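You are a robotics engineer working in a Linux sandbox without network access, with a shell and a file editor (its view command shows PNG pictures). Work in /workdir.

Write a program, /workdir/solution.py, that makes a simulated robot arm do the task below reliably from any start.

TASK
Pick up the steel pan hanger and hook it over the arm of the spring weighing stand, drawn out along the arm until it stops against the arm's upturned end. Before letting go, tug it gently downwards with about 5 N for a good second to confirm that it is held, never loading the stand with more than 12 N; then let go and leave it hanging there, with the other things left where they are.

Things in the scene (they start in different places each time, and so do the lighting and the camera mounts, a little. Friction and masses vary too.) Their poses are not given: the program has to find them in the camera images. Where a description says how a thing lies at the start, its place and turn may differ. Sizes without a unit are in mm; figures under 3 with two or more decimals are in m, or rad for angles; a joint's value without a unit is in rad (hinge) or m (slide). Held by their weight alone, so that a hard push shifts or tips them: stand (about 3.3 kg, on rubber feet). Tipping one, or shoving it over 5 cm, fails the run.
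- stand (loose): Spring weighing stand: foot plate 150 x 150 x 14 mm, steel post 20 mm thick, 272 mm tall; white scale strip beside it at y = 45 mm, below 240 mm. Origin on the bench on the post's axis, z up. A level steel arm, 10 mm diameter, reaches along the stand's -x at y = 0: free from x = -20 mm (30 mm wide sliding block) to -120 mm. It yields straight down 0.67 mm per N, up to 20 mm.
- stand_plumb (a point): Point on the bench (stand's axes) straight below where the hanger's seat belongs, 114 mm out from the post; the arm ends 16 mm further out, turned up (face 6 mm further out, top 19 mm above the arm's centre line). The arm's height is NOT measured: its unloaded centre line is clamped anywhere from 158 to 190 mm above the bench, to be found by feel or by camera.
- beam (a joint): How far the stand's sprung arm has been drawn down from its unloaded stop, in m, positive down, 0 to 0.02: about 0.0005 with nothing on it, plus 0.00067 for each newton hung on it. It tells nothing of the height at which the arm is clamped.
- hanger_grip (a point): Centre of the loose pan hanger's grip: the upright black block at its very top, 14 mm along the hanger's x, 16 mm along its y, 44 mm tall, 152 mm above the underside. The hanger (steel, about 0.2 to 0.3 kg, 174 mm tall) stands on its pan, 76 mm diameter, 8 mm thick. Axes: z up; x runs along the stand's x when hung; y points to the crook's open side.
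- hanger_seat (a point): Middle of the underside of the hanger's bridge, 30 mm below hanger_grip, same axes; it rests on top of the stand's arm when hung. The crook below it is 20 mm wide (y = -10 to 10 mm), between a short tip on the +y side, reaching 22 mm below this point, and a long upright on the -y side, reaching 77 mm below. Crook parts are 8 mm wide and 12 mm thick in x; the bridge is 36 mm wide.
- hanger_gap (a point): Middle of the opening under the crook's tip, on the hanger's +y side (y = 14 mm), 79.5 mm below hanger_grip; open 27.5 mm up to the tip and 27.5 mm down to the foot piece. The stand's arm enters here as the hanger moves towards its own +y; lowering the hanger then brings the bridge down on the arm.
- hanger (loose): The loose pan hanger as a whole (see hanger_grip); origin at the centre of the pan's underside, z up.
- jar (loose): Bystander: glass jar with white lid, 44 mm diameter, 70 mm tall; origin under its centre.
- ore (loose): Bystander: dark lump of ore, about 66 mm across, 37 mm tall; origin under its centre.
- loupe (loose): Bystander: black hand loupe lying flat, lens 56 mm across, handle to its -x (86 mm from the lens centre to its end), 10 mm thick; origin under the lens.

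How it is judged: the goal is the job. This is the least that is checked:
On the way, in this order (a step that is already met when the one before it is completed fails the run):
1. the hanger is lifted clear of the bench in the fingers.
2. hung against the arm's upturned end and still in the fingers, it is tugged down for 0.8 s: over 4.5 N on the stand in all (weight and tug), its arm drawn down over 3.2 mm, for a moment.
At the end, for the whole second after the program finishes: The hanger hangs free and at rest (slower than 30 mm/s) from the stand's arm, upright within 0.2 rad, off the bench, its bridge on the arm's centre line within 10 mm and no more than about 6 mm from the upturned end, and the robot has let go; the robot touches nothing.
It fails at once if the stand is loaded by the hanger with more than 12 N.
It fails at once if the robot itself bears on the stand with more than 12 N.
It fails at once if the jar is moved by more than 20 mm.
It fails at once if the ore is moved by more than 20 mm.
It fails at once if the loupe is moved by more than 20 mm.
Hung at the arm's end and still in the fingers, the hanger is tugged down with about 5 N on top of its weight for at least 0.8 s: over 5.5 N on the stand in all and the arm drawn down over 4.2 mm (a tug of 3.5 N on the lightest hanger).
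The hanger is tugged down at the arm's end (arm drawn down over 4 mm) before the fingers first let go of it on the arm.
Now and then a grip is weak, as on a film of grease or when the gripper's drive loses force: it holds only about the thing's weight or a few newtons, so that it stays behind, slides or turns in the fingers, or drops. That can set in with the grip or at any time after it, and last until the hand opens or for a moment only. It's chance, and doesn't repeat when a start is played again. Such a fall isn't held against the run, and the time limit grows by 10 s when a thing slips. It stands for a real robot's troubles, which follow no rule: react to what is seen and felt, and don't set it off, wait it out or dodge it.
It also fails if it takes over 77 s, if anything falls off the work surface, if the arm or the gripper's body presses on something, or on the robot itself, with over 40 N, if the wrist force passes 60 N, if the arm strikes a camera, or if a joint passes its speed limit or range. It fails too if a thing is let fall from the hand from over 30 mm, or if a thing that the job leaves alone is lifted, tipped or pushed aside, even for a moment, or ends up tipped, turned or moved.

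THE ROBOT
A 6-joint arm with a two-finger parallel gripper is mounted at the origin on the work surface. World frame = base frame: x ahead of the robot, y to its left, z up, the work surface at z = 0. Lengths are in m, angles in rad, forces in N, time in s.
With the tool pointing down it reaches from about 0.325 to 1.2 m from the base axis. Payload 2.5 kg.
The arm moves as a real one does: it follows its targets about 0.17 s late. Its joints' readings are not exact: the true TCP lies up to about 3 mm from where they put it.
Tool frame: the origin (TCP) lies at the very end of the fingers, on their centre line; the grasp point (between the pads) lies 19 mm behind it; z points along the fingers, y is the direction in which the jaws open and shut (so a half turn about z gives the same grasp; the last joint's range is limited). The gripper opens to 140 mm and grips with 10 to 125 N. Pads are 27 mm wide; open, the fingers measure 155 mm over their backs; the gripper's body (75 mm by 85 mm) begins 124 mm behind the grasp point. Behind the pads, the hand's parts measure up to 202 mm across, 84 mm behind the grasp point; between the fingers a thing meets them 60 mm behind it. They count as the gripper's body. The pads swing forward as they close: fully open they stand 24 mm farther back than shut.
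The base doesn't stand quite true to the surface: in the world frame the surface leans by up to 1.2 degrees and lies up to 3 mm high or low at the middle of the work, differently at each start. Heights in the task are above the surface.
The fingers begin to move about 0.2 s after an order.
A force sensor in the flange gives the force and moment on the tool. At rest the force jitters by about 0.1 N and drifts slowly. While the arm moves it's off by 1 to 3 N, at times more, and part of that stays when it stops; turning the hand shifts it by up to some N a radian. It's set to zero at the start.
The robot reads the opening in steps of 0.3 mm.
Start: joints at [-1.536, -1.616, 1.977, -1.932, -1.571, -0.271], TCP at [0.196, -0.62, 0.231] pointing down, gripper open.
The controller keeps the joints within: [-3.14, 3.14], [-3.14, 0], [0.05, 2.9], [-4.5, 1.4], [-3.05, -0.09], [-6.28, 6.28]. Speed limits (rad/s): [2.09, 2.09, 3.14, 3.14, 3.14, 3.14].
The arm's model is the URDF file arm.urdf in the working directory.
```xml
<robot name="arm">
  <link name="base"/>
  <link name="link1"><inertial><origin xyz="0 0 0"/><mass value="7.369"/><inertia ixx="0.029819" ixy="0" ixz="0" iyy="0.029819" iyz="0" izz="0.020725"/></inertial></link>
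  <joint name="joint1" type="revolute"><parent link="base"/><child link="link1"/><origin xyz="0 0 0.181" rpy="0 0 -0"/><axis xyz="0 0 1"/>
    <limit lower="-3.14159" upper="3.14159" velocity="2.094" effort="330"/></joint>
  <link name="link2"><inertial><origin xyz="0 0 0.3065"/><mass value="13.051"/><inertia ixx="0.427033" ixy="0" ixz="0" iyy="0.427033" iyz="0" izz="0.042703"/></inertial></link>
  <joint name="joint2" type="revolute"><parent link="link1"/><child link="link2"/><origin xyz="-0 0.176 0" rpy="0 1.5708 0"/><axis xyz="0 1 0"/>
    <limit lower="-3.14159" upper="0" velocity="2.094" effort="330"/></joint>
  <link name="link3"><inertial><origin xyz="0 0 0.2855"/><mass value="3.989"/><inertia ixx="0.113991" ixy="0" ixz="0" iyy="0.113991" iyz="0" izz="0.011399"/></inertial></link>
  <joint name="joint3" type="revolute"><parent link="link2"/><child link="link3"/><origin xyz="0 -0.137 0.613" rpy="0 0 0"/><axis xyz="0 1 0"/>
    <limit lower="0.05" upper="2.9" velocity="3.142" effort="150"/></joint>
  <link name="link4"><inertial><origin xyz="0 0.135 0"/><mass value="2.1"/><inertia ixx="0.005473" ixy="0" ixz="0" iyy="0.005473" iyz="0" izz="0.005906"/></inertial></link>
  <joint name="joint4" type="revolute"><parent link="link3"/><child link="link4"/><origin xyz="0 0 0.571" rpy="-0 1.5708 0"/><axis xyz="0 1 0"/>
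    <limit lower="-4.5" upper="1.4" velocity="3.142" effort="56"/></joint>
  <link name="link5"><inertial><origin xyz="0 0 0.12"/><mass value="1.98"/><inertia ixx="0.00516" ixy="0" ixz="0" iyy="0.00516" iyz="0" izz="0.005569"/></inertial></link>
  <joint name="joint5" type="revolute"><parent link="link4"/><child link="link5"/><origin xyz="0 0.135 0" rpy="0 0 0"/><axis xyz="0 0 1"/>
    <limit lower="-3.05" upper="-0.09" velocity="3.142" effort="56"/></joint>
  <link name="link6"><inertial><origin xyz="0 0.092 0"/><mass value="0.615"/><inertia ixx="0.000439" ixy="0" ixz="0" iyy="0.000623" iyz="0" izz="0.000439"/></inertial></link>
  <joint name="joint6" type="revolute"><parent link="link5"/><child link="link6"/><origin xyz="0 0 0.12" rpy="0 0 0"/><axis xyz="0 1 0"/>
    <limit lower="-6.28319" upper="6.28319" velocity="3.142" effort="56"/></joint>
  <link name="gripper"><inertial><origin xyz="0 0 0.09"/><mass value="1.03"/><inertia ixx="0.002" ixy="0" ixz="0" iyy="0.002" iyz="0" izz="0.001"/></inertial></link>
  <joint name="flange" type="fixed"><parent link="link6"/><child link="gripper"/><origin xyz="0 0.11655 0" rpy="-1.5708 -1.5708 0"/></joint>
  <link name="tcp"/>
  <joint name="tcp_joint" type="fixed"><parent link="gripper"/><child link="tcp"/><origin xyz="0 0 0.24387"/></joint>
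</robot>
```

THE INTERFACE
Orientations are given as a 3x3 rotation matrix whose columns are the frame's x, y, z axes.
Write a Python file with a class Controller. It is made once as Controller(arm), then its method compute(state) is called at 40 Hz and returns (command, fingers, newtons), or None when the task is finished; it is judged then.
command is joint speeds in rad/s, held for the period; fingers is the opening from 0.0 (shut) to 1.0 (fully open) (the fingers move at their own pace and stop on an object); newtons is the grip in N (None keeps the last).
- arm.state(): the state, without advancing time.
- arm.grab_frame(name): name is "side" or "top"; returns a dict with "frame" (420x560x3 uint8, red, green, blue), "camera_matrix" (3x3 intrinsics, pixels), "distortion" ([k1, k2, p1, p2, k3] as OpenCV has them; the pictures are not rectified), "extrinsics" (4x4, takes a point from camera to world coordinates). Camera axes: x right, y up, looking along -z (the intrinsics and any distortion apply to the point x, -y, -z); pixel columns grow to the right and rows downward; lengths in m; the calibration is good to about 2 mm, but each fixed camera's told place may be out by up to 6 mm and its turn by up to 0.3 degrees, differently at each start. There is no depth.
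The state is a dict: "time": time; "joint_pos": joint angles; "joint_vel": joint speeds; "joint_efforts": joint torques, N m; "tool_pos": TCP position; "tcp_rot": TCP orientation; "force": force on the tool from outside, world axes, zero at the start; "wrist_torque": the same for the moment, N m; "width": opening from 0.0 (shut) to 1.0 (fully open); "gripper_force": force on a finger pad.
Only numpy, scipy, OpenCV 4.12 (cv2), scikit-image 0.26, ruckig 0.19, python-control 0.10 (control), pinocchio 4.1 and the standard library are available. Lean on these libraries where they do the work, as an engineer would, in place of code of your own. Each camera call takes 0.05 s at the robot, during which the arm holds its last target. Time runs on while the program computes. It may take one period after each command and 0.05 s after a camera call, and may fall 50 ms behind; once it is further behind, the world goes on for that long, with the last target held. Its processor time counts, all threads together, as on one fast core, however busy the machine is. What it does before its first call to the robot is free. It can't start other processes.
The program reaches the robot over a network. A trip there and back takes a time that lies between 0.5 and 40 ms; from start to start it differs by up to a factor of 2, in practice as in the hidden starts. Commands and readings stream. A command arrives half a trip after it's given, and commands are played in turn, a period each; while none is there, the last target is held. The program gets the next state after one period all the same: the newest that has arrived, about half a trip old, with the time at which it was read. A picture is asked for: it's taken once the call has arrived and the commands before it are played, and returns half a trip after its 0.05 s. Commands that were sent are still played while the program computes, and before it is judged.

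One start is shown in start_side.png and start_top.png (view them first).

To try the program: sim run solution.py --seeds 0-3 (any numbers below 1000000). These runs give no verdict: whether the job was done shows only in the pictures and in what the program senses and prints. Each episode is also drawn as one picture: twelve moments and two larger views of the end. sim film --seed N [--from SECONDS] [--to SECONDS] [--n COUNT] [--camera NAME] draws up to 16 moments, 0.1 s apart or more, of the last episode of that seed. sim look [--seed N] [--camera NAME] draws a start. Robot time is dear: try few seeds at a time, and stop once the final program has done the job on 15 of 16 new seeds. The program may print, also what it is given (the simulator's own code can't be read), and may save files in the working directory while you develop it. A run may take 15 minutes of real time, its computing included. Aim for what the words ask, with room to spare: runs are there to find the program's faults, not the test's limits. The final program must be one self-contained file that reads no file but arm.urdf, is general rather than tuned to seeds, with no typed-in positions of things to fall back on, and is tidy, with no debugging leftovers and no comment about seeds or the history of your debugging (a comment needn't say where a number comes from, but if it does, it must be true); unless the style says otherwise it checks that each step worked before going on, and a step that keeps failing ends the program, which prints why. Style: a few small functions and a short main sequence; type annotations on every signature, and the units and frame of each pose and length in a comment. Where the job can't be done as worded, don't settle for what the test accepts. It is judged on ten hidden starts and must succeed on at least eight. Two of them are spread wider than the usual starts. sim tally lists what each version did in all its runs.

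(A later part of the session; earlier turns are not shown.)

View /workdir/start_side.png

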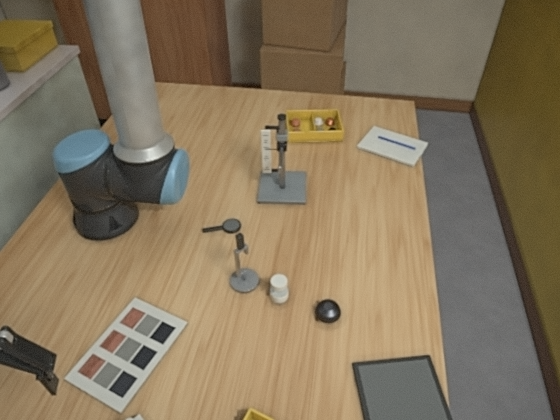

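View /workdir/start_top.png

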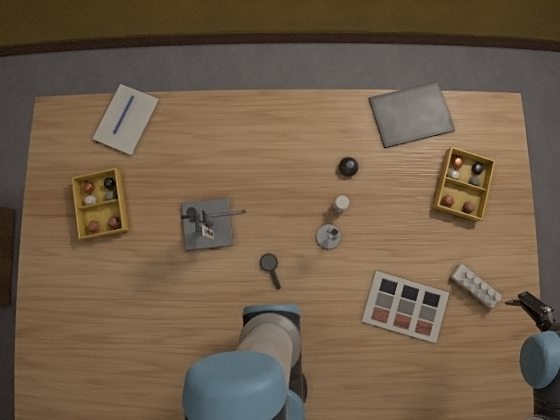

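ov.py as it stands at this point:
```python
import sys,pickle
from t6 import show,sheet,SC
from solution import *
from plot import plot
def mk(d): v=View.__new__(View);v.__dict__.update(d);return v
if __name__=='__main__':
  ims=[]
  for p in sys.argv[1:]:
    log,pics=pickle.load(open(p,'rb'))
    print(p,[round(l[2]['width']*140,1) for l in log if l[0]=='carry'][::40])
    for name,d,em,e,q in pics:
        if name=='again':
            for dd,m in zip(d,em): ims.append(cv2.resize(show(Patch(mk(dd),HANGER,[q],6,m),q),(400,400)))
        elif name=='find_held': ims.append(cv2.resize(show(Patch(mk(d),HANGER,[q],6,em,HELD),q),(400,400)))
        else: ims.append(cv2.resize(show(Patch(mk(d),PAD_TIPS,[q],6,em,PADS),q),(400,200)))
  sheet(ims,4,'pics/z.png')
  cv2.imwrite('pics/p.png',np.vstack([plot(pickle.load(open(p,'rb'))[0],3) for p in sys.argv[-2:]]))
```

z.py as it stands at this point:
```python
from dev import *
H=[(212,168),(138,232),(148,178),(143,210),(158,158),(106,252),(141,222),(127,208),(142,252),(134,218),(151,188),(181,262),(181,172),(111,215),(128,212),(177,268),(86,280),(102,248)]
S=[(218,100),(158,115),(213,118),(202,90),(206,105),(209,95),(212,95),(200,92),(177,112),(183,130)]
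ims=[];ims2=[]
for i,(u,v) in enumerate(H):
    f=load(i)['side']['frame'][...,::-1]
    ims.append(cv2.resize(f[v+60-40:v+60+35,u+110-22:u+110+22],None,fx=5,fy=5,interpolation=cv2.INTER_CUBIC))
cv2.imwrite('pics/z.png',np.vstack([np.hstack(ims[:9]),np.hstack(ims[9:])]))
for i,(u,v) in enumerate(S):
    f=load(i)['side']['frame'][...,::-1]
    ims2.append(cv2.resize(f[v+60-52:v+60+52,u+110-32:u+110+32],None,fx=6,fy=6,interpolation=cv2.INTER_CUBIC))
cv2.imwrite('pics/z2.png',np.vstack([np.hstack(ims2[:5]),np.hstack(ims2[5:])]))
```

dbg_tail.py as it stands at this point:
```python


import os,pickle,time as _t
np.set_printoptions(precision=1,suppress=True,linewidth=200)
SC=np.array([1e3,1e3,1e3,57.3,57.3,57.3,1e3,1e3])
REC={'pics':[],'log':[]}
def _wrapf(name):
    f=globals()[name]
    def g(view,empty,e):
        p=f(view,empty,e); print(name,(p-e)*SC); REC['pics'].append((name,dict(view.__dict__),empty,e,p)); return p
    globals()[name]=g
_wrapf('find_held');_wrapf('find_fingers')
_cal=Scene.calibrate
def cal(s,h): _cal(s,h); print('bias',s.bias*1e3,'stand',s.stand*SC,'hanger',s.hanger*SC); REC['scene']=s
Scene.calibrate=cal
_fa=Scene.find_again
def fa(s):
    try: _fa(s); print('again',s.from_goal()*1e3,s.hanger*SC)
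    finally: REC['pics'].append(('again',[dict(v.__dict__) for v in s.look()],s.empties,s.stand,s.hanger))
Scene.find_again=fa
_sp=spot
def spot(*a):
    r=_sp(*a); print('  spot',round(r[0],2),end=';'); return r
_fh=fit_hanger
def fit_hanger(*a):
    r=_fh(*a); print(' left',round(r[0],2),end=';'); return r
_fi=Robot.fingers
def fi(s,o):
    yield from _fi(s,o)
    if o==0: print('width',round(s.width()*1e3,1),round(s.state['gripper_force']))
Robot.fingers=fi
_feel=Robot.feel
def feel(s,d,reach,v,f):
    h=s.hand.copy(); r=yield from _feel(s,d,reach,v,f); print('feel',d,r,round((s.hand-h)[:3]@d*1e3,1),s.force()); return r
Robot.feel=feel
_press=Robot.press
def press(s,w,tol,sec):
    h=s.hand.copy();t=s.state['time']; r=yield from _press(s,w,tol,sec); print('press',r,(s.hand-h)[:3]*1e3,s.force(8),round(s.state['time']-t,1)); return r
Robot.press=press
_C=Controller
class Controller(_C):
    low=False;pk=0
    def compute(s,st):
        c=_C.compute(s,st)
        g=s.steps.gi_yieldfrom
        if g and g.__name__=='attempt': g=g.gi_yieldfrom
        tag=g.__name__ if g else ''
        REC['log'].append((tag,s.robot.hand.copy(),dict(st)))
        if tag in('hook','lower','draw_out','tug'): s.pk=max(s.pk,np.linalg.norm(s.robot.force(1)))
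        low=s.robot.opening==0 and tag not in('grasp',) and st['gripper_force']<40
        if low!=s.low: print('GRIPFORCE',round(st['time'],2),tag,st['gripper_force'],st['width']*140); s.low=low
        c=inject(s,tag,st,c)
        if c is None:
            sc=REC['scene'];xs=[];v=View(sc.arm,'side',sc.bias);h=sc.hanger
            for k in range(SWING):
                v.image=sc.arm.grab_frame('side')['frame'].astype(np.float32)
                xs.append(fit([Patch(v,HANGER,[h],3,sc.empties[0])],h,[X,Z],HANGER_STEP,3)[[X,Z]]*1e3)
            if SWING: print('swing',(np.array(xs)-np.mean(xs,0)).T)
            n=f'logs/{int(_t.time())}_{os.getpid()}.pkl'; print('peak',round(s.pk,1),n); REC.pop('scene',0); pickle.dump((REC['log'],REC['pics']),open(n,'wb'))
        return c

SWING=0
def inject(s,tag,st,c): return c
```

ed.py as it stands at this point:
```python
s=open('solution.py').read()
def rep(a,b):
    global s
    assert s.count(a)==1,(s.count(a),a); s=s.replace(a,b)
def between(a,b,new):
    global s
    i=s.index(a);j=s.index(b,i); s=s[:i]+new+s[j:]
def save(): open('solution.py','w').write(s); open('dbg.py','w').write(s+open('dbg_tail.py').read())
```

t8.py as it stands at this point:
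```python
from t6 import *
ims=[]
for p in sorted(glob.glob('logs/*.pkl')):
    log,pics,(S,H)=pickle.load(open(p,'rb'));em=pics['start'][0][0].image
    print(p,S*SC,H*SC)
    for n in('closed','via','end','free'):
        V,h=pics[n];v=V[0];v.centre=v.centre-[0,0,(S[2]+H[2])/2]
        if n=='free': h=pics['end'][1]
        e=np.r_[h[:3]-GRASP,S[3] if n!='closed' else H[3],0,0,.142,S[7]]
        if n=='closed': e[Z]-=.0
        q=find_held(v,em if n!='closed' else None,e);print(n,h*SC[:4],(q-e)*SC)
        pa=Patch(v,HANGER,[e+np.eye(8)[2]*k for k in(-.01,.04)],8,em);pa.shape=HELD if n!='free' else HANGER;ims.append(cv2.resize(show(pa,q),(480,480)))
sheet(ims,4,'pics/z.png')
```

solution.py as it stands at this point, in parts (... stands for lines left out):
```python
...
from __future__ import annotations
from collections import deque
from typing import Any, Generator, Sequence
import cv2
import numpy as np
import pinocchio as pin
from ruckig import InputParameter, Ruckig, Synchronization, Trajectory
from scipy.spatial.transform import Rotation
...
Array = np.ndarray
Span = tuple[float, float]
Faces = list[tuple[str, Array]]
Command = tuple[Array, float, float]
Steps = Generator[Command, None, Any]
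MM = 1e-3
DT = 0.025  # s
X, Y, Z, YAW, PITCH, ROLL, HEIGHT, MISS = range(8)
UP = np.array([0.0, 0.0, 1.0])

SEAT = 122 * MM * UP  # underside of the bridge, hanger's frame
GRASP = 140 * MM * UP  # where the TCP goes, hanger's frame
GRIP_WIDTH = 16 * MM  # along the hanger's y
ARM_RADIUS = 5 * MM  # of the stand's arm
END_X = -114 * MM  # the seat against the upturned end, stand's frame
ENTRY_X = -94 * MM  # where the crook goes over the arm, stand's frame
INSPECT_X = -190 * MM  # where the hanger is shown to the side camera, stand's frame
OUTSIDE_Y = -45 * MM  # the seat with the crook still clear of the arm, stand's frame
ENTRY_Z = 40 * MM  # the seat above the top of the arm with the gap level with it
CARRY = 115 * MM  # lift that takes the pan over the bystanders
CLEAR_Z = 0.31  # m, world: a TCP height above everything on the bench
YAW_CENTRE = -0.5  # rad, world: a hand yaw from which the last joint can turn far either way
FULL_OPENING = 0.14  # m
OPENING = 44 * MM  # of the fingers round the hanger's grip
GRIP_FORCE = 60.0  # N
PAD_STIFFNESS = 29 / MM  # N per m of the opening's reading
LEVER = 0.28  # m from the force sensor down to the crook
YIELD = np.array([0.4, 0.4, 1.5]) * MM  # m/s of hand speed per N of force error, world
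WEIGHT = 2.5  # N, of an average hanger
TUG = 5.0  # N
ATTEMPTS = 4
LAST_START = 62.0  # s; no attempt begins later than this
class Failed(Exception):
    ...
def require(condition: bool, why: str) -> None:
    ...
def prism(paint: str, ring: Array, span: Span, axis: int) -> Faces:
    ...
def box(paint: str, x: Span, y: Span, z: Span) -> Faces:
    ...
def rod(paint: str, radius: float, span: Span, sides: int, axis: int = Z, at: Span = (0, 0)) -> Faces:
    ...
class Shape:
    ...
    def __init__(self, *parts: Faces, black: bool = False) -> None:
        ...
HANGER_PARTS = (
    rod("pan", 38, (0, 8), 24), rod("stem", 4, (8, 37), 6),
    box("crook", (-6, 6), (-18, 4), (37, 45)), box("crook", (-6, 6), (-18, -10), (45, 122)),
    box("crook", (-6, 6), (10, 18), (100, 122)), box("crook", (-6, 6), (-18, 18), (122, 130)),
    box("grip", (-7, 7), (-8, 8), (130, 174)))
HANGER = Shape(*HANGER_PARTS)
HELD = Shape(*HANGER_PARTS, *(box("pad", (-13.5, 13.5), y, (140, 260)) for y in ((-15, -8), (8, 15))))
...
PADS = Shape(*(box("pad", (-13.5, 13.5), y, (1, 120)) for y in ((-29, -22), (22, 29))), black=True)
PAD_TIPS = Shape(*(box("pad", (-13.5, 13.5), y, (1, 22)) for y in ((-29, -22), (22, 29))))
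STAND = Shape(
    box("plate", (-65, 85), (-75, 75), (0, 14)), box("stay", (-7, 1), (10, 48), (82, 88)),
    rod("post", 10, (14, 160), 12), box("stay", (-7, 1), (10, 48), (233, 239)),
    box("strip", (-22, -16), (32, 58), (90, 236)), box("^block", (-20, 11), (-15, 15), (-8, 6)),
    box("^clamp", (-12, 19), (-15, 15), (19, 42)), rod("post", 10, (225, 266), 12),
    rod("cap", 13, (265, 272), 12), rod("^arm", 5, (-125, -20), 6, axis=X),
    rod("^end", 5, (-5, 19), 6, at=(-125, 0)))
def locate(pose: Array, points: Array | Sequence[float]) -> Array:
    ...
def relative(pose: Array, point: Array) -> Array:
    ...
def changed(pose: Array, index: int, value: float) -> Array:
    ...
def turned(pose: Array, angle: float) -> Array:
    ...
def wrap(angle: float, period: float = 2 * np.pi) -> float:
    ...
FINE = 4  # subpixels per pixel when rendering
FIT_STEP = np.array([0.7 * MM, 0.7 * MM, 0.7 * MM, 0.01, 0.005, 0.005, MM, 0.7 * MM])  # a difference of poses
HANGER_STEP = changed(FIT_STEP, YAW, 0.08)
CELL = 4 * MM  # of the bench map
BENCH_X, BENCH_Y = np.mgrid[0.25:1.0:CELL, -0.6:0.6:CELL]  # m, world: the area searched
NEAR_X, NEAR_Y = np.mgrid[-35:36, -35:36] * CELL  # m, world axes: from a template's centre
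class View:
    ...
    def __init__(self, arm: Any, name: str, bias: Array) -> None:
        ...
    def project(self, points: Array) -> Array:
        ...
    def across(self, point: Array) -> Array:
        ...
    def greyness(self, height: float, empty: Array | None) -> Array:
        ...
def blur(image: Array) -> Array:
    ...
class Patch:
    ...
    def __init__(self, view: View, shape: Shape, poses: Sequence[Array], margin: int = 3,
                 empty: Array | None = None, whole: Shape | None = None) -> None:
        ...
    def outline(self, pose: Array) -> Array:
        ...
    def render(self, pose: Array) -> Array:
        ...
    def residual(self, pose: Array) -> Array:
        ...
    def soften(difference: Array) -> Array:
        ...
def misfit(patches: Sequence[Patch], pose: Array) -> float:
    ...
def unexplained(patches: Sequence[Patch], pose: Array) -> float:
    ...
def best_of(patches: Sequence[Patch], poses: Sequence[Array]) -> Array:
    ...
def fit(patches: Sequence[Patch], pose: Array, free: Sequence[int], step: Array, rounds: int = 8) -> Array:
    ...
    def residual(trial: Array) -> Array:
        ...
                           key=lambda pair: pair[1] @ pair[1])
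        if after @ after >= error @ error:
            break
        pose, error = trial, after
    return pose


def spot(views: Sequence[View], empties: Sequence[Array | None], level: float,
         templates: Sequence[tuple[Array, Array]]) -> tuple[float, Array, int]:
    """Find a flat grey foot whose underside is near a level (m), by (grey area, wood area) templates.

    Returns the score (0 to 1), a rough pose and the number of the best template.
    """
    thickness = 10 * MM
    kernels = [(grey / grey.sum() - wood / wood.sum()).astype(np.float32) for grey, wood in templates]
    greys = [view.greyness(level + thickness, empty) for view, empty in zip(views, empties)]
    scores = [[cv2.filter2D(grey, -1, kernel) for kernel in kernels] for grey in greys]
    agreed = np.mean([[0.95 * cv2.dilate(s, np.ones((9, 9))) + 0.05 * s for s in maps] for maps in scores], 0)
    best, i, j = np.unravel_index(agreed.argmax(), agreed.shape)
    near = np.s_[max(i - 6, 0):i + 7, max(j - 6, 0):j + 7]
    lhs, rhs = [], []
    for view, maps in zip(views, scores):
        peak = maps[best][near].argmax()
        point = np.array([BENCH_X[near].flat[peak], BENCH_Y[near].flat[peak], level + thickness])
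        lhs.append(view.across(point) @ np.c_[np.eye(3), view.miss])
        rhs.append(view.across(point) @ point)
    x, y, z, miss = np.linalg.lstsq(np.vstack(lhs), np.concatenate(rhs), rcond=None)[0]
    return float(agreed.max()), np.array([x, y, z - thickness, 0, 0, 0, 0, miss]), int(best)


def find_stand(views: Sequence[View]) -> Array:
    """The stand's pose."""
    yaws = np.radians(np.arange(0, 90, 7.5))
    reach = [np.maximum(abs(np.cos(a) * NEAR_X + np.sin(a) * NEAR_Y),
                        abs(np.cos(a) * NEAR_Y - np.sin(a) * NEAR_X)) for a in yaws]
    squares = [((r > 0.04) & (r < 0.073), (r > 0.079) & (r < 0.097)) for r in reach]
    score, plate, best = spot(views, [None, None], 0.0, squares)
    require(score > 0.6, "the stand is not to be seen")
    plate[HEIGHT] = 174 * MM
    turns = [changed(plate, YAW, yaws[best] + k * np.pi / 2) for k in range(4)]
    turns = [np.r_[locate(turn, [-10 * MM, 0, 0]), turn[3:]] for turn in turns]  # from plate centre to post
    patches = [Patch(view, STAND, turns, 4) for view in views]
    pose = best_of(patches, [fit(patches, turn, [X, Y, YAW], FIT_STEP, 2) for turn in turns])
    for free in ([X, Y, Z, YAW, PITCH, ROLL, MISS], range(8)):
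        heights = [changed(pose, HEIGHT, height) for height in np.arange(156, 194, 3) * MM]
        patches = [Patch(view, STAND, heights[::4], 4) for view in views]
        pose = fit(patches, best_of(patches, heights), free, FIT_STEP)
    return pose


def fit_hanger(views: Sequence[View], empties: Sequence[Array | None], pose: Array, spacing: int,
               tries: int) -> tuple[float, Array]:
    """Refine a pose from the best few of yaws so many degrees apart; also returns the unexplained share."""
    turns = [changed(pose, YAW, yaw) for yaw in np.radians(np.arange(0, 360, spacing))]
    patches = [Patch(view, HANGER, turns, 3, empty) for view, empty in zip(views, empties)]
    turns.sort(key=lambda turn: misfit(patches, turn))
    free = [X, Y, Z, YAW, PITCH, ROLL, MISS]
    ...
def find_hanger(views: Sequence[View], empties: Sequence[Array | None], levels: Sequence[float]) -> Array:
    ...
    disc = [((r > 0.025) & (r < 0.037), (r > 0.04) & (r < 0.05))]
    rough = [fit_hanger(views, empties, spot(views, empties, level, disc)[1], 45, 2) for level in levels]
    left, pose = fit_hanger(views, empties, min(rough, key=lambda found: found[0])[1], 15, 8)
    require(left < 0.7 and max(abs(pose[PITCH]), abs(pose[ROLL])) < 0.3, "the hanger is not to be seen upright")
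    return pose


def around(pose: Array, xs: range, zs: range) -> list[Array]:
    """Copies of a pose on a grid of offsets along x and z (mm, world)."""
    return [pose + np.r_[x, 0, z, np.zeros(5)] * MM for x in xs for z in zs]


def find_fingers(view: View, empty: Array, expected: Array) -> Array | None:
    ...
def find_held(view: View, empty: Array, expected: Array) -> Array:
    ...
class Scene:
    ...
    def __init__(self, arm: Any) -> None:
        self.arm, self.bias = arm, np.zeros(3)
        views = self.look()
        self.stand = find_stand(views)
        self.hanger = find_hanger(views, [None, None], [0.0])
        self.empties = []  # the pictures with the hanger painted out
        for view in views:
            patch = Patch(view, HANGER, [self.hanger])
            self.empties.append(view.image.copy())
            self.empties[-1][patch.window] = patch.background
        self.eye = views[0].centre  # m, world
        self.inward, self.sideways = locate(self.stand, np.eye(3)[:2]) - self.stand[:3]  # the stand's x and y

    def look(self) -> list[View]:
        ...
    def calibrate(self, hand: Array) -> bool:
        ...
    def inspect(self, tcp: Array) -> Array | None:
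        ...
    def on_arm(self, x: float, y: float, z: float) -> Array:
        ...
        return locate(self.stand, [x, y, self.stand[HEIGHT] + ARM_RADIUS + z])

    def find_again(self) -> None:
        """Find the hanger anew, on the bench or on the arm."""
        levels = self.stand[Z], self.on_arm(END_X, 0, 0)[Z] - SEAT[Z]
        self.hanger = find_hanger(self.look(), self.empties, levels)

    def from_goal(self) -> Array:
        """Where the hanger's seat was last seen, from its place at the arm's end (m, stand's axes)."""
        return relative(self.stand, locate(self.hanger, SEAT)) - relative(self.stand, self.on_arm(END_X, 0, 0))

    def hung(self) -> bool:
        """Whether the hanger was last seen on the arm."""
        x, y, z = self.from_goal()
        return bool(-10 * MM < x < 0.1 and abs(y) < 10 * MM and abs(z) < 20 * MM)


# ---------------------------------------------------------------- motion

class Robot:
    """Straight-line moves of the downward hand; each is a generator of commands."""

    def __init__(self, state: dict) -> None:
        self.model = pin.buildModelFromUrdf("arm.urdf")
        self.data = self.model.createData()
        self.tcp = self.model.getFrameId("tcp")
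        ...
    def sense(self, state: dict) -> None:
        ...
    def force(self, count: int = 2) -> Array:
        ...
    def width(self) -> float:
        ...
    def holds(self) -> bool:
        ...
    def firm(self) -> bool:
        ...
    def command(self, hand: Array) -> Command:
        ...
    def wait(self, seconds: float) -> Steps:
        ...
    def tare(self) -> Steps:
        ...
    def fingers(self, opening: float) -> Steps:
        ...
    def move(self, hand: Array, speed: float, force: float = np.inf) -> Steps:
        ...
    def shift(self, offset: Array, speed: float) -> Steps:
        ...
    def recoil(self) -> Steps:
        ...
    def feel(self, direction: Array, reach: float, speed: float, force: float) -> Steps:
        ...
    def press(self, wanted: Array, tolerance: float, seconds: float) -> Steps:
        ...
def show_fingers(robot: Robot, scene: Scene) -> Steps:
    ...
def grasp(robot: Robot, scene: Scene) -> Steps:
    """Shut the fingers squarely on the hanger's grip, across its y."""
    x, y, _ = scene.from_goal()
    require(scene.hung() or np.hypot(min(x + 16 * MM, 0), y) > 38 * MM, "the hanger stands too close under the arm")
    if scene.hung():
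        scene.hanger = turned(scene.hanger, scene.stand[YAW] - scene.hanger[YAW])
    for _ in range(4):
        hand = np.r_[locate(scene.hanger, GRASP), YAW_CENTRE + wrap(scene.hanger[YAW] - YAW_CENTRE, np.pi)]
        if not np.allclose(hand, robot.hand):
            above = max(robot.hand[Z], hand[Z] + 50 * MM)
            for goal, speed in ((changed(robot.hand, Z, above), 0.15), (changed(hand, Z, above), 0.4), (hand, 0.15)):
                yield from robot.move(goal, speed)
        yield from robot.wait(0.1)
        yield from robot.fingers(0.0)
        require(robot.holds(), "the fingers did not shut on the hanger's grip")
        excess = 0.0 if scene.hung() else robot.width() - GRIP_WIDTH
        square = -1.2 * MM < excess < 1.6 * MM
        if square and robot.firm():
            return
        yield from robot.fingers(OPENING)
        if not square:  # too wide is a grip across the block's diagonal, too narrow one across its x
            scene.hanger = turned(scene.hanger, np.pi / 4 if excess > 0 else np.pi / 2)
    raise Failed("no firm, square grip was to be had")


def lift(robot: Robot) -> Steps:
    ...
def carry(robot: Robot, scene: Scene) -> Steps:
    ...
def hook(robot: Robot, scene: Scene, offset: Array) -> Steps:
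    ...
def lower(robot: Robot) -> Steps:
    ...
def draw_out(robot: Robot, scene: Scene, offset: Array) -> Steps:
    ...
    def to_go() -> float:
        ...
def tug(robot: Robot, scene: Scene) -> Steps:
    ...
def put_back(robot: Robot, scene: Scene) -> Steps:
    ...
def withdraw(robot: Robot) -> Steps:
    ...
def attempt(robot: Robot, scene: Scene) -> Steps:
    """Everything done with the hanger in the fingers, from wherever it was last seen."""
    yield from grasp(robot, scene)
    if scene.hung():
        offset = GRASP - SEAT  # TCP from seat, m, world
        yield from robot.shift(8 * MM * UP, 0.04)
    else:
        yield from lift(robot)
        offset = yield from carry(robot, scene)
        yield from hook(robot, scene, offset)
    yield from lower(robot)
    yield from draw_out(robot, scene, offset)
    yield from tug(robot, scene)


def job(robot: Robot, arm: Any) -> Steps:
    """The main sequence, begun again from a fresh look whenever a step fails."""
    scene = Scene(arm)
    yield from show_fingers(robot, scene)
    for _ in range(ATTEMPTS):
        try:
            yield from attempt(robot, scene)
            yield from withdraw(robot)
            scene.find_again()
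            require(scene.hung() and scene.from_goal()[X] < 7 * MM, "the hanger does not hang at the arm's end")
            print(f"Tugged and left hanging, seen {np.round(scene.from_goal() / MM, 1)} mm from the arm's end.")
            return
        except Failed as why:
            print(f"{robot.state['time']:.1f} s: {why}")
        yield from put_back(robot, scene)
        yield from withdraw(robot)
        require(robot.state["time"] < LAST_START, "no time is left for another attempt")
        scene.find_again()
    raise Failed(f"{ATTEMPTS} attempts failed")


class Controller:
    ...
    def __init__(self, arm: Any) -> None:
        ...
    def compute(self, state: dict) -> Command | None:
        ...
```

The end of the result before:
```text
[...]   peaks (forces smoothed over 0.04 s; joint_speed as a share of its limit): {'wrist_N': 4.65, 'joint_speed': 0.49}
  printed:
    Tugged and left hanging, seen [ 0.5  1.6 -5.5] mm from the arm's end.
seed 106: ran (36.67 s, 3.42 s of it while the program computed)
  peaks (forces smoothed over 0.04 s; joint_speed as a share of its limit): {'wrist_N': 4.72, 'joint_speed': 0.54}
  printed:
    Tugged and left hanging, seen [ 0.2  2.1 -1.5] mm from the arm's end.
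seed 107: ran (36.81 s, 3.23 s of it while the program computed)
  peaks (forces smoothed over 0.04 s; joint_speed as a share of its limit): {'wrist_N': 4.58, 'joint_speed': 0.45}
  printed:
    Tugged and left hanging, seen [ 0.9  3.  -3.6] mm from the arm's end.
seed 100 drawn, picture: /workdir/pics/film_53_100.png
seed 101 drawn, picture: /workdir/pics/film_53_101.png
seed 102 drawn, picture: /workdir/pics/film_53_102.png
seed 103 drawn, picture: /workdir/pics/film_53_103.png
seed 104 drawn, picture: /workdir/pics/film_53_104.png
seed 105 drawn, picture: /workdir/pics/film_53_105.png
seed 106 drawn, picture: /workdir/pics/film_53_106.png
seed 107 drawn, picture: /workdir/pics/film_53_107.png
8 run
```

```bash
cd /workdir; sim run solution.py --seeds 108-115 | grep -v drawn; python - <<'E'
import cv2,glob,numpy as np
o=[]
for k in range(100,116):
    im=cv2.imread(sorted(glob.glob(f'pics/film_*_{k}.png'))[-1]);a=im[675:]
    t=np.hstack([a[130:330,150:450],a[100:300,750:1050]]).copy();cv2.putText(t,str(k),(3,15),0,.5,(0,0,255),2);o.append(t)
o+=[o[0]*0]*2
cv2.imwrite('pics/z.png',np.vstack([np.hstack(o[k:k+3]) for k in range(0,18,3)]))
E
```

View /workdir/pics/z.png

```text
seed 108: ran (35.23 s, 3.12 s of it while the program computed)
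  peaks (forces smoothed over 0.04 s; joint_speed as a share of its limit): {'wrist_N': 4.9, 'joint_speed': 0.49}
  printed:
    Tugged and left hanging, seen [ 1.5  2.  -0.3] mm from the arm's end.
seed 109: ran (36.2 s, 3.38 s of it while the program computed)
  peaks (forces smoothed over 0.04 s; joint_speed as a share of its limit): {'wrist_N': 4.15, 'joint_speed': 0.57}
  printed:
    Tugged and left hanging, seen [ 3.5 -0.3 -4.8] mm from the arm's end.
seed 110: ran (37.62 s, 3.13 s of it while the program computed)
  peaks (forces smoothed over 0.04 s; joint_speed as a share of its limit): {'wrist_N': 4.81, 'joint_speed': 0.47}
  printed:
    Tugged and left hanging, seen [  2.4  -0.2 -17.3] mm from the arm's end.
seed 111: ran (39.13 s, 5.3 s of it while the program computed)
  peaks (forces smoothed over 0.04 s; joint_speed as a share of its limit): {'wrist_N': 4.18, 'joint_speed': 0.45}
  printed:
    33.6 s: the hanger is not to be seen upright
    Giving up: the hanger is not to be seen upright
seed 112: ran (36.07 s, 2.8 s of it while the program computed)
  peaks (forces smoothed over 0.04 s; joint_speed as a share of its limit): {'wrist_N': 5.64, 'joint_speed': 0.48}
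  printed:
    Tugged and left hanging, seen [-0.3  1.6 -6. ] mm from the arm's end.
seed 113: ran (39.88 s, 3.56 s of it while the program computed)
  peaks (forces smoothed over 0.04 s; joint_speed as a share of its limit): {'wrist_N': 4.79, 'joint_speed': 0.52}
  printed:
    Tugged and left hanging, seen [ 0.3  1.3 -3.5] mm from the arm's end.
seed 114: ran (35.23 s, 3.34 s of it while the program computed)
  peaks (forces smoothed over 0.04 s; joint_speed as a share of its limit): {'wrist_N': 4.76, 'joint_speed': 0.35}
  printed:
    Tugged and left hanging, seen [ 2.3  1.5 -2.8] mm from the arm's end.
seed 115: ran (36.28 s, 2.98 s of it while the program computed)
  peaks (forces smoothed over 0.04 s; joint_speed as a share of its limit): {'wrist_N': 5.0, 'joint_speed': 0.49}
  printed:
    Tugged and left hanging, seen [ 1.3  1.6 -7.2] mm from the arm's end.
8 run
```

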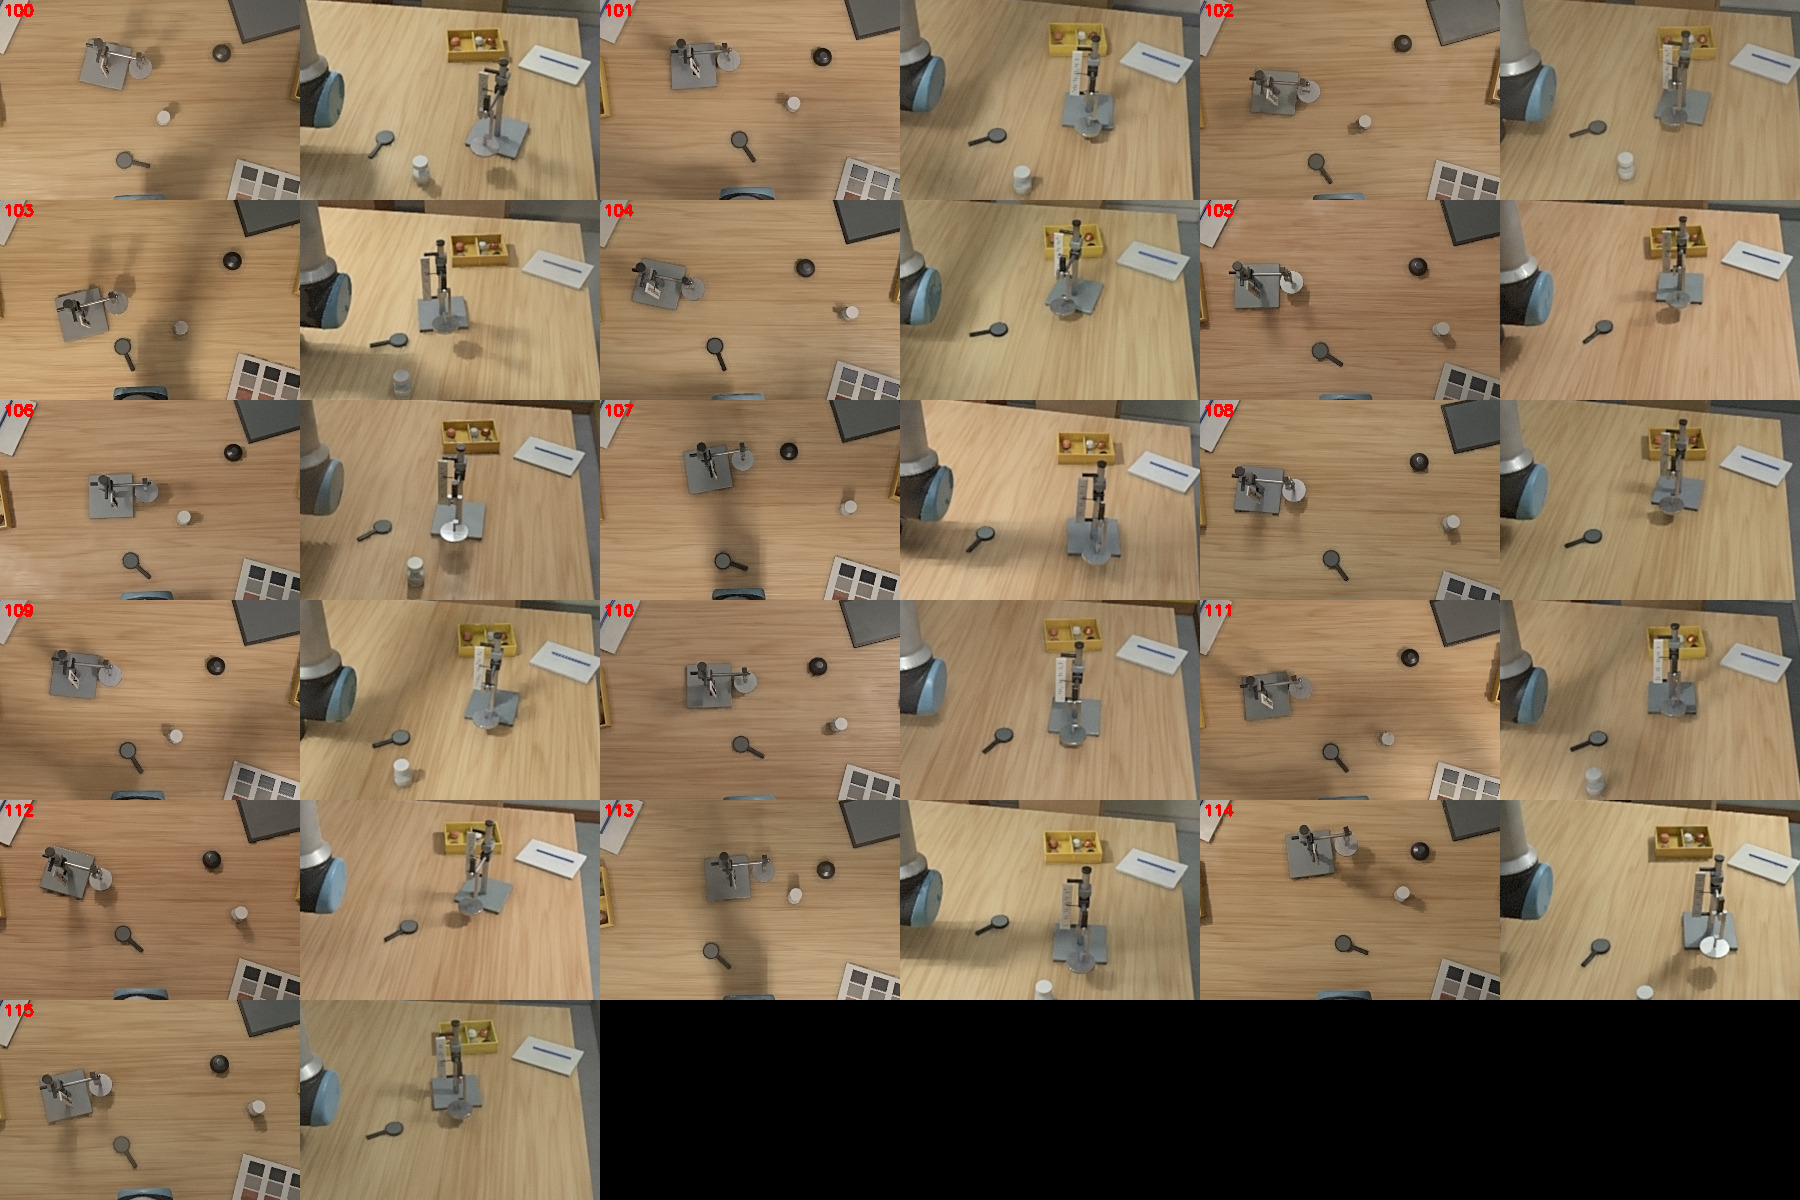

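```bash
cd /workdir; cp solution.py v1.py; sim run dbg.py --seeds 110-111 | tee o.txt; python ov.py $(grep -o 'logs/.*pkl' o.txt)
```

View /workdir/pics/z.png

```text
seed 110: ran (38.52 s, 3.81 s of it while the program computed)
  peaks (forces smoothed over 0.04 s; joint_speed as a share of its limit): {'wrist_N': 4.99, 'joint_speed': 0.47}
  printed:
      spot 0.9;  spot 0.89; left 0.1; left 0.11;find_fingers [-4.6  0.  -2.7  0.   0.   0.   0.   0. ]
    bias [-4.4 -0.6 -2.1] stand [611.6 132.5   0.4  91.7   0.2  -0.7 171.    7.1] hanger [ 612.7 -112.5   -0.7  223.9    0.6    0.5    0.     7.5]
    width 16.0 58
    find_held [-0.3  0.  -4.3  0.   3.6  0.2  0.   0. ]
    feel [-1. -0. -0.] True 7.1 [ 2.2 -0.2 -0.4]
    feel [-0. -0. -1.] True 46.4 [-1.   0.2  4. ]
    feel [ 0. -1.  0.] True 17.7 [0.  1.8 0. ]
    feel [ 0. -1.  0.] True 0.3 [0.2 2.1 0.4]
    press True [-0.6  0.4 -8.2] [-0.1  0.5  7.5] 2.7
    press True [0.2 0.2 4.4] [0.4 0.1 2.8] 1.3
      spot 0.63; left 0.37;  spot 0.75; left 0.38; left 0.37;again [  2.3  -0.  -18.2] [612.3  21.1  36.5 191.6  -0.4   0.1   0.    6. ]
    Tugged and left hanging, seen [  2.3  -0.  -18.2] mm from the arm's end.
    peak 7.8 logs/1799223040_23208.pkl
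seed 111: ran (60.92 s, 7.58 s of it while the program computed)
  peaks (forces smoothed over 0.04 s; joint_speed as a share of its limit): {'wrist_N': 5.05, 'joint_speed': 0.48}
  printed:
      spot 0.93;  spot 0.88; left 0.09; left 0.09;find_fingers [ 0.6  0.  -2.6  0.   0.   0.   0.   0. ]
    bias [ 4.1 -5.6  6.6] stand [580.8 249.5  -0.4  97.6   0.5  -0.3 184.1   2.4] hanger [ 402.8 -401.8    3.8  312.3   -0.3   -0.2    0.     4.2]
    width 16.0 58
    find_held [-3.   0.   3.   0.   0.  -0.2  0.   0. ]
    feel [-1.  -0.1 -0. ] True 9.4 [ 1.9  0.  -0.2]
    feel [-0. -0. -1.] True 44.0 [-0.7 -0.2  4.1]
    feel [ 0.1 -1.   0. ] True 15.2 [-0.2  2.1  0.4]
    feel [ 0.1 -1.   0. ] True 0.3 [-0.1  2.5  0.8]
    press True [-0.6  0.3 -7.9] [-0.1  0.5  7.4] 2.8
    press True [0.2 0.3 4.4] [0.3 0.3 2.7] 1.3
      spot 0.51; left 11.53;  spot 0.53; left 9.0; left 7.0;32.7 s: the hanger is not to be seen upright
      spot 0.52; left 13.12;  spot 0.53; left 0.28; left 0.29;again [ 3.3  2.2 -1.8] [592.8 135.8  66.   92.    2.5  -0.3   0.    3.1]
    width 16.0 58
    feel [-0. -0. -1.] True 7.6 [-0.8 -0.3  4.3]
    feel [ 0.1 -1.   0. ] True 0.7 [-0.2  1.9 -0.3]
    feel [ 0.1 -1.   0. ] True 0.2 [-0.1  2.2 -0.5]
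    press True [-0.7  0.1 -8.2] [-0.1  0.5  7.7] 2.8
    press True [0.3 0.2 4.2] [0.5 0.2 2.7] 1.3
      spot 0.52; left 11.27;  spot 0.51; left 9.05; left 6.39;53.8 s: the hanger is not to be seen upright
      spot 0.51; left 13.19;  spot 0.52; left 9.29; left 6.51;Giving up: the hanger is not to be seen upright
    peak 8.0 logs/1799223092_23209.pkl
seed 110 drawn, picture: /workdir/pics/film_63_110.png
seed 111 drawn, picture: /workdir/pics/film_63_111.png
2 run
logs/1799223040_23208.pkl [14.0, 14.0, 14.0]
logs/1799223092_23209.pkl [14.0, 14.0, 14.0, 14.0]
```

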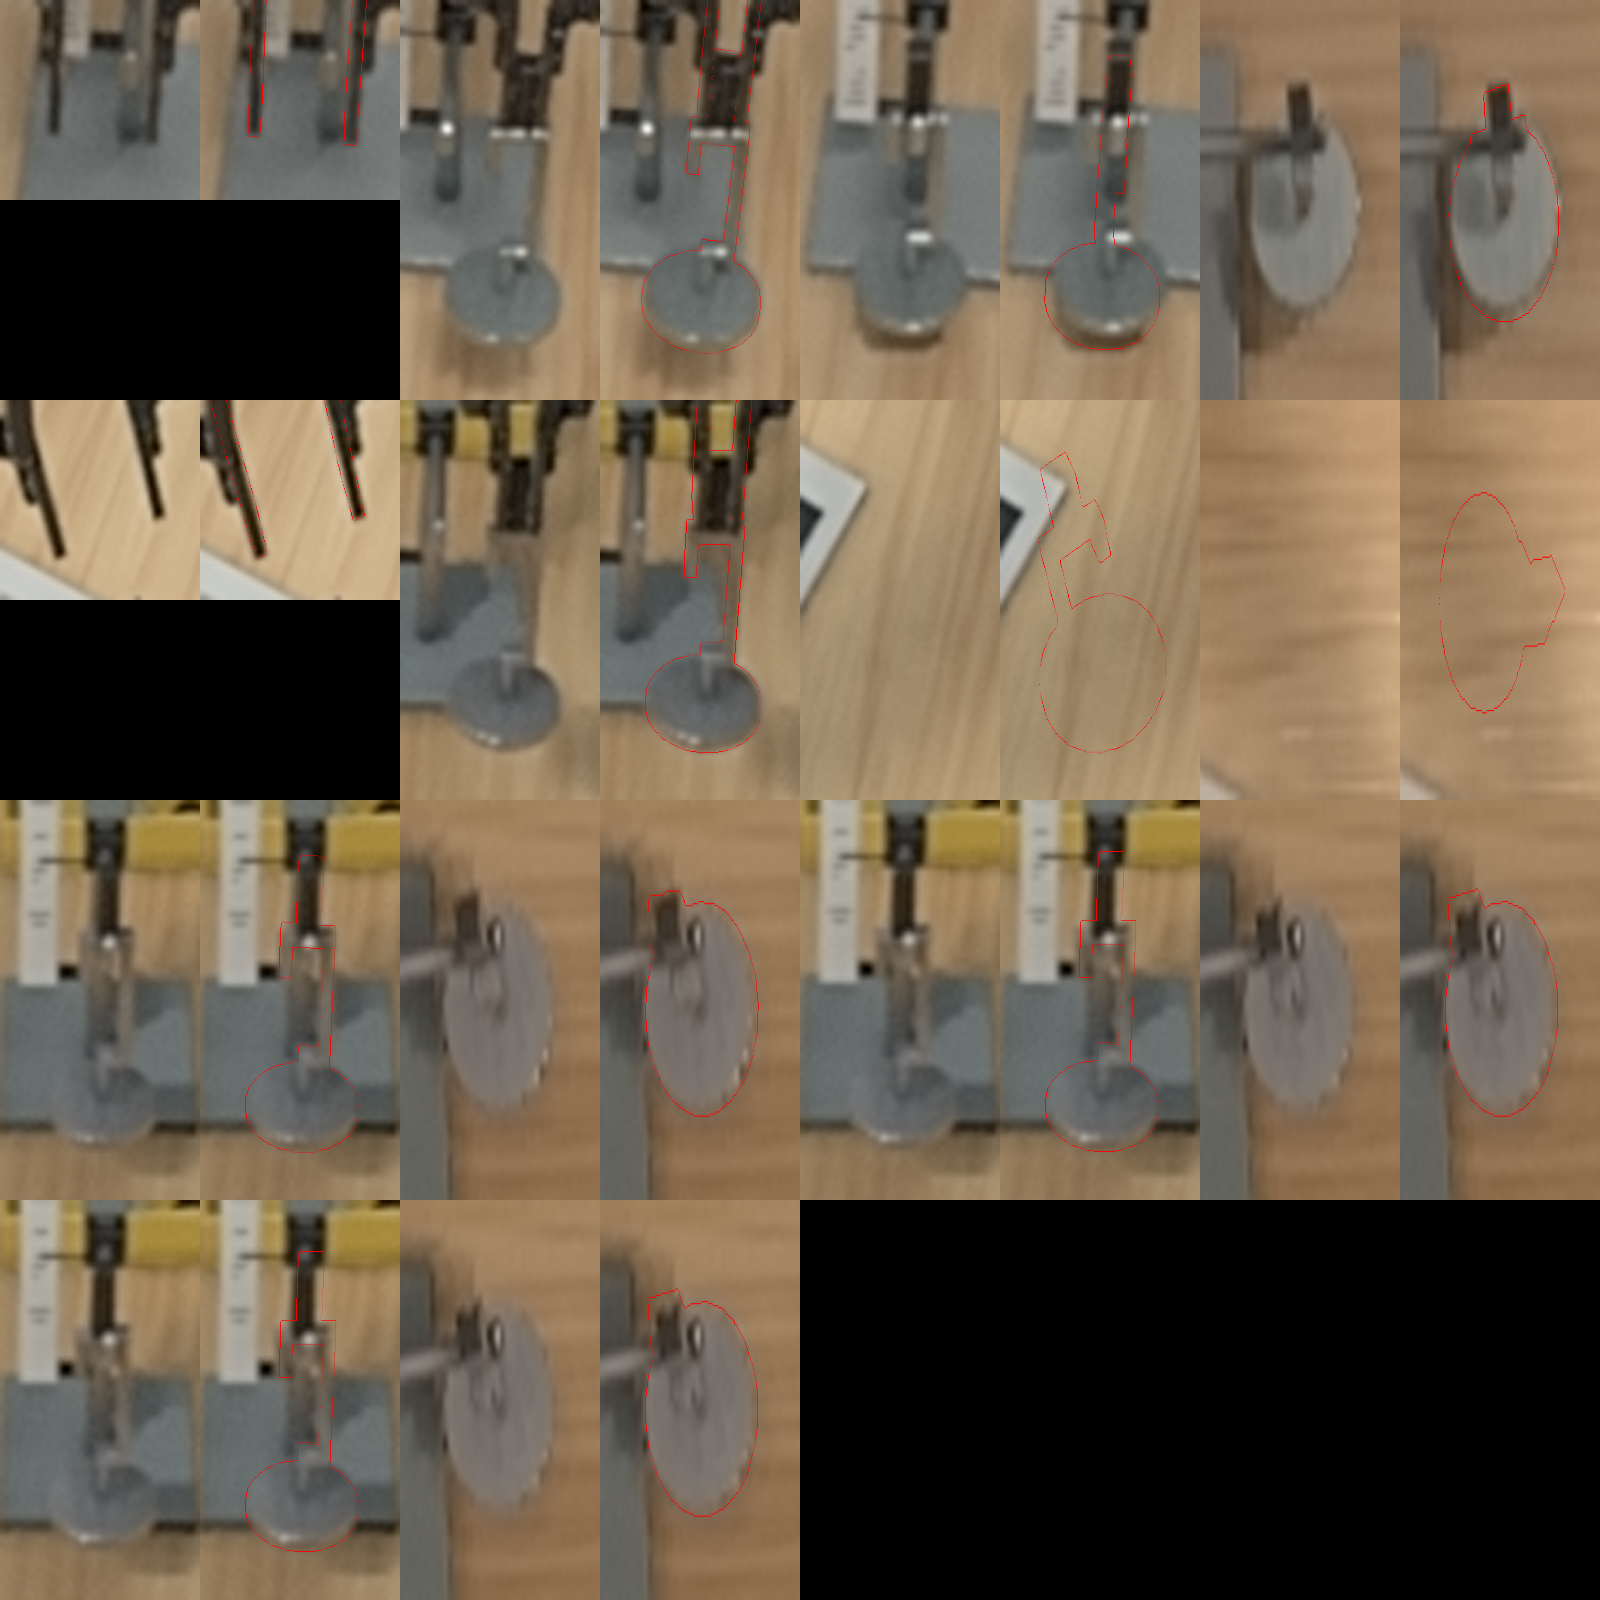

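```bash
cd /workdir; cat > e3.py <<'E'
from ed import *
between("def fit_hanger(","def around(",'''def find_standing(views: Sequence[View], empties: Sequence[Array | None]) -> Array:
    """The pose of the hanger standing on the bench."""
    r = np.hypot(NEAR_X, NEAR_Y)
    _, pose, _ = spot(views, empties, [((r > 0.025) & (r < 0.037), (r > 0.04) & (r < 0.05))])
    for spacing, tries in ((45, 2), (15, 8)):  # degrees between yaws, and how many of them are refined
        turns = [changed(pose, YAW, yaw) for yaw in np.radians(np.arange(0, 360, spacing))]
        patches = [Patch(view, HANGER, turns, 3, empty) for view, empty in zip(views, empties)]
        turns.sort(key=lambda turn: misfit(patches, turn))
        pose = best_of(patches, [fit(patches, turn, [X, Y, Z, YAW, PITCH, ROLL, MISS], HANGER_STEP, 4)
                                 for turn in turns[:tries]])
    upright = max(abs(pose[PITCH]), abs(pose[ROLL])) < 0.3
    require(upright and unexplained(patches, pose) < 0.7, "the hanger is not to be seen upright")
    return pose


def find_hanging(views: Sequence[View], empties: Sequence[Array], places: Sequence[Array]) -> Array | None:
    """The pose of the hanger if both cameras see it near one of these poses along the stand's arm."""
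    pose = best_of([Patch(view, HANGER, places, 3, empty) for view, empty in zip(views, empties)], places)
    patches = [Patch(view, HANGER, [pose], 3, empty) for view, empty in zip(views, empties)]
    pose = fit(patches, pose, [X, Y, PITCH, ROLL], HANGER_STEP)
    return pose if all(unexplained([patch], pose) < 0.65 for patch in patches) else None


''')
rep('''empties: Sequence[Array | None], level: float,
         templates''','''empties: Sequence[Array | None],
         templates''')
rep("Find a flat grey foot whose underside is near a level (m), by","Find a flat grey foot on the bench by")
rep("view.greyness(level + thickness, empty)","view.greyness(thickness, empty)")
rep("flat[peak], level + thickness])","flat[peak], thickness])")
rep("spot(views, [None, None], 0.0, squares)","spot(views, [None, None], squares)")
rep("self.hanger = find_hanger(views, [None, None], [0.0])","self.hanger = find_standing(views, [None, None])\n        self.hung = False  # whether the hanger was last seen on the arm")
between('        """Find the hanger anew','    def from_goal(','''        """Find the hanger anew, on the arm or else on the bench."""
        views = self.look()
        places = [np.r_[self.on_arm(x, 0, -ARM_SAG) - SEAT, self.stand[YAW], 0, 0, 0, self.stand[MISS]]
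                  for x in np.arange(END_X, -40 * MM, 4 * MM)]
        hanging = find_hanging(views, self.empties, places)
        self.hung = hanging is not None
        self.hanger = hanging if self.hung else find_standing(views, self.empties)

''')
between("\n    def hung(","\n\n# ---------------------------------------------------------------- motion","")
rep("END_X = -114","ARM_SAG = 3 * MM  # roughly, under the hanger's weight\nEND_X = -114")
rep('''    if scene.hung():
        scene.hanger = turned(scene.hanger, scene.stand[YAW] - scene.hanger[YAW])
''','')
rep('''            require(scene.hung() and scene.from_goal()[X] < 7 * MM, "the hanger does not hang at the arm's end")
            print(f"Tugged and left hanging, seen {np.round(scene.from_goal() / MM, 1)} mm from the arm's end.")''','''            along, across, _ = scene.from_goal() / MM  # mm, stand's axes
            require(scene.hung and along < 7 and abs(across) < 10, "the hanger does not hang at the arm's end")
            print(f"Tugged and left hanging: seen {along:.1f} mm from the end, {across:.1f} mm off the centre line.")''')
import ed; ed.s=ed.s.replace("scene.hung()","scene.hung")
t=open('dbg_tail.py').read()
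t=t.replace("_fh=fit_hanger\ndef fit_hanger(*a):\n    r=_fh(*a); print(' left',round(r[0],2),end=';'); return r\n","")
open('dbg_tail.py','w').write(t)
save()
E
python e3.py; cat > t12.py <<'E'
import glob,pickle
from ov import *
import solution as so
np.set_printoptions(precision=1,suppress=True,linewidth=200)
_u=so.unexplained
def u(*a): r=_u(*a);print(round(r,2),end=' ');return r
so.unexplained=u
for p in sorted(glob.glob('logs/*.pkl')):
    log,pics=pickle.load(open(p,'rb'))
    for name,d,em,e,q in pics:
        if name=='again':
            sc=Scene.__new__(Scene);sc.stand=e;sc.empties=em;sc.look=lambda:[mk(x) for x in d];print(p[-9:],end=' ')
            try: sc.find_again();print(sc.hung,sc.from_goal()*1e3,sc.hanger[4:6]*57.3)
            except Failed: print('none')
E
OMP_NUM_THREADS=1 python t12.py
```

```text
18361.pkl 0.2 0.27 True [ 1.3 -0.  -3. ] [-1.7  0.4]
18359.pkl 0.23 0.42 True [ 0.2  2.2 -3. ] [ 0.2 -1.5]
18355.pkl 0.19 0.36 True [-2.1  2.1 -3. ] [0.2 0.1]
18357.pkl 10.11 0.14 False [-105.4   58.1  -67.1] [1.2 0.2]
18357.pkl 0.15 0.24 True [ 0.4  1.2 -3. ] [0.1 0.2]
25659.pkl 0.16 0.27 True [ 1.1  2.5 -3. ] [-0.5 -0.9]
25655.pkl 0.3 0.41 True [-0.7  0.6 -3. ] [-0.4  0.6]
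25658.pkl 0.19 0.23 True [ 2.   0.5 -3. ] [0.3 0.1]
25653.pkl 9.6 0.15 False [-103.4   58.8  -66.1] [1.6 0.1]
25653.pkl 0.15 0.24 True [ 1.   1.1 -3. ] [0.6 0.2]
29263.pkl 0.27 0.17 True [ 2.2  1.3 -3.1] [1.8 1. ]
29527.pkl 0.13 0.3 True [-1.3  1.9 -3. ] [-0.3  0.4]
_3658.pkl 0.2 0.35 True [ 0.5  2.  -3. ] [ 1.7 -0.6]
_3659.pkl 0.18 0.32 True [ 1.6  0.5 -3.1] [-0.6  1.6]
_8215.pkl 1.64 2.51 none
_8216.pkl 4.02 1.29 none
11499.pkl 0.32 0.27 True [ 0.3  2.4 -3. ] [ 1.5 -0.1]
13289.pkl 74.87 6.42 none
16612.pkl 0.31 0.28 True [-0.4  0.6 -3. ] [0.7 0.8]
16613.pkl 0.34 0.39 True [ 1.6  1.  -3. ] [1.5 0.1]
20190.pkl 12.97 0.17 False [-410.    84.2  -79.2] [ 0.4 -1.2]
20190.pkl 13.44 0.17 False [-410.1   84.1  -78.8] [ 0.3 -1.1]
20190.pkl 13.4 0.17 False [-410.1   84.2  -78.8] [ 0.3 -1. ]
20190.pkl 13.65 0.17 False [-410.1   84.   -78.8] [ 0.3 -1.2]
23474.pkl 0.14 0.17 True [ 2.1  1.4 -3. ] [-0.3 -1.6]
25180.pkl 0.24 0.31 True [ 0.5 -0.1 -3. ] [ 0.6 -0.9]
27117.pkl 0.3 0.22 True [17.8  0.6 -3.1] [ 3.1 -0.1]
27117.pkl 0.28 0.26 True [ 1.5 -1.4 -3.2] [3.3 0.8]
23208.pkl 0.39 0.4 True [ 1.8  0.8 -3. ] [0.6 0. ]
23209.pkl 0.33 0.24 True [ 4.1  2.4 -3.1] [ 2.4 -0.8]
23209.pkl 0.33 0.24 True [ 4.4  2.3 -3.1] [ 2.5 -0.7]
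23209.pkl 0.4 0.23 True [ 4.5  5.1 -3.1] [ 2.5 -1.7]
23209.pkl 0.39 0.23 True [ 3.7  5.3 -3.2] [ 2.8 -1.8]
```

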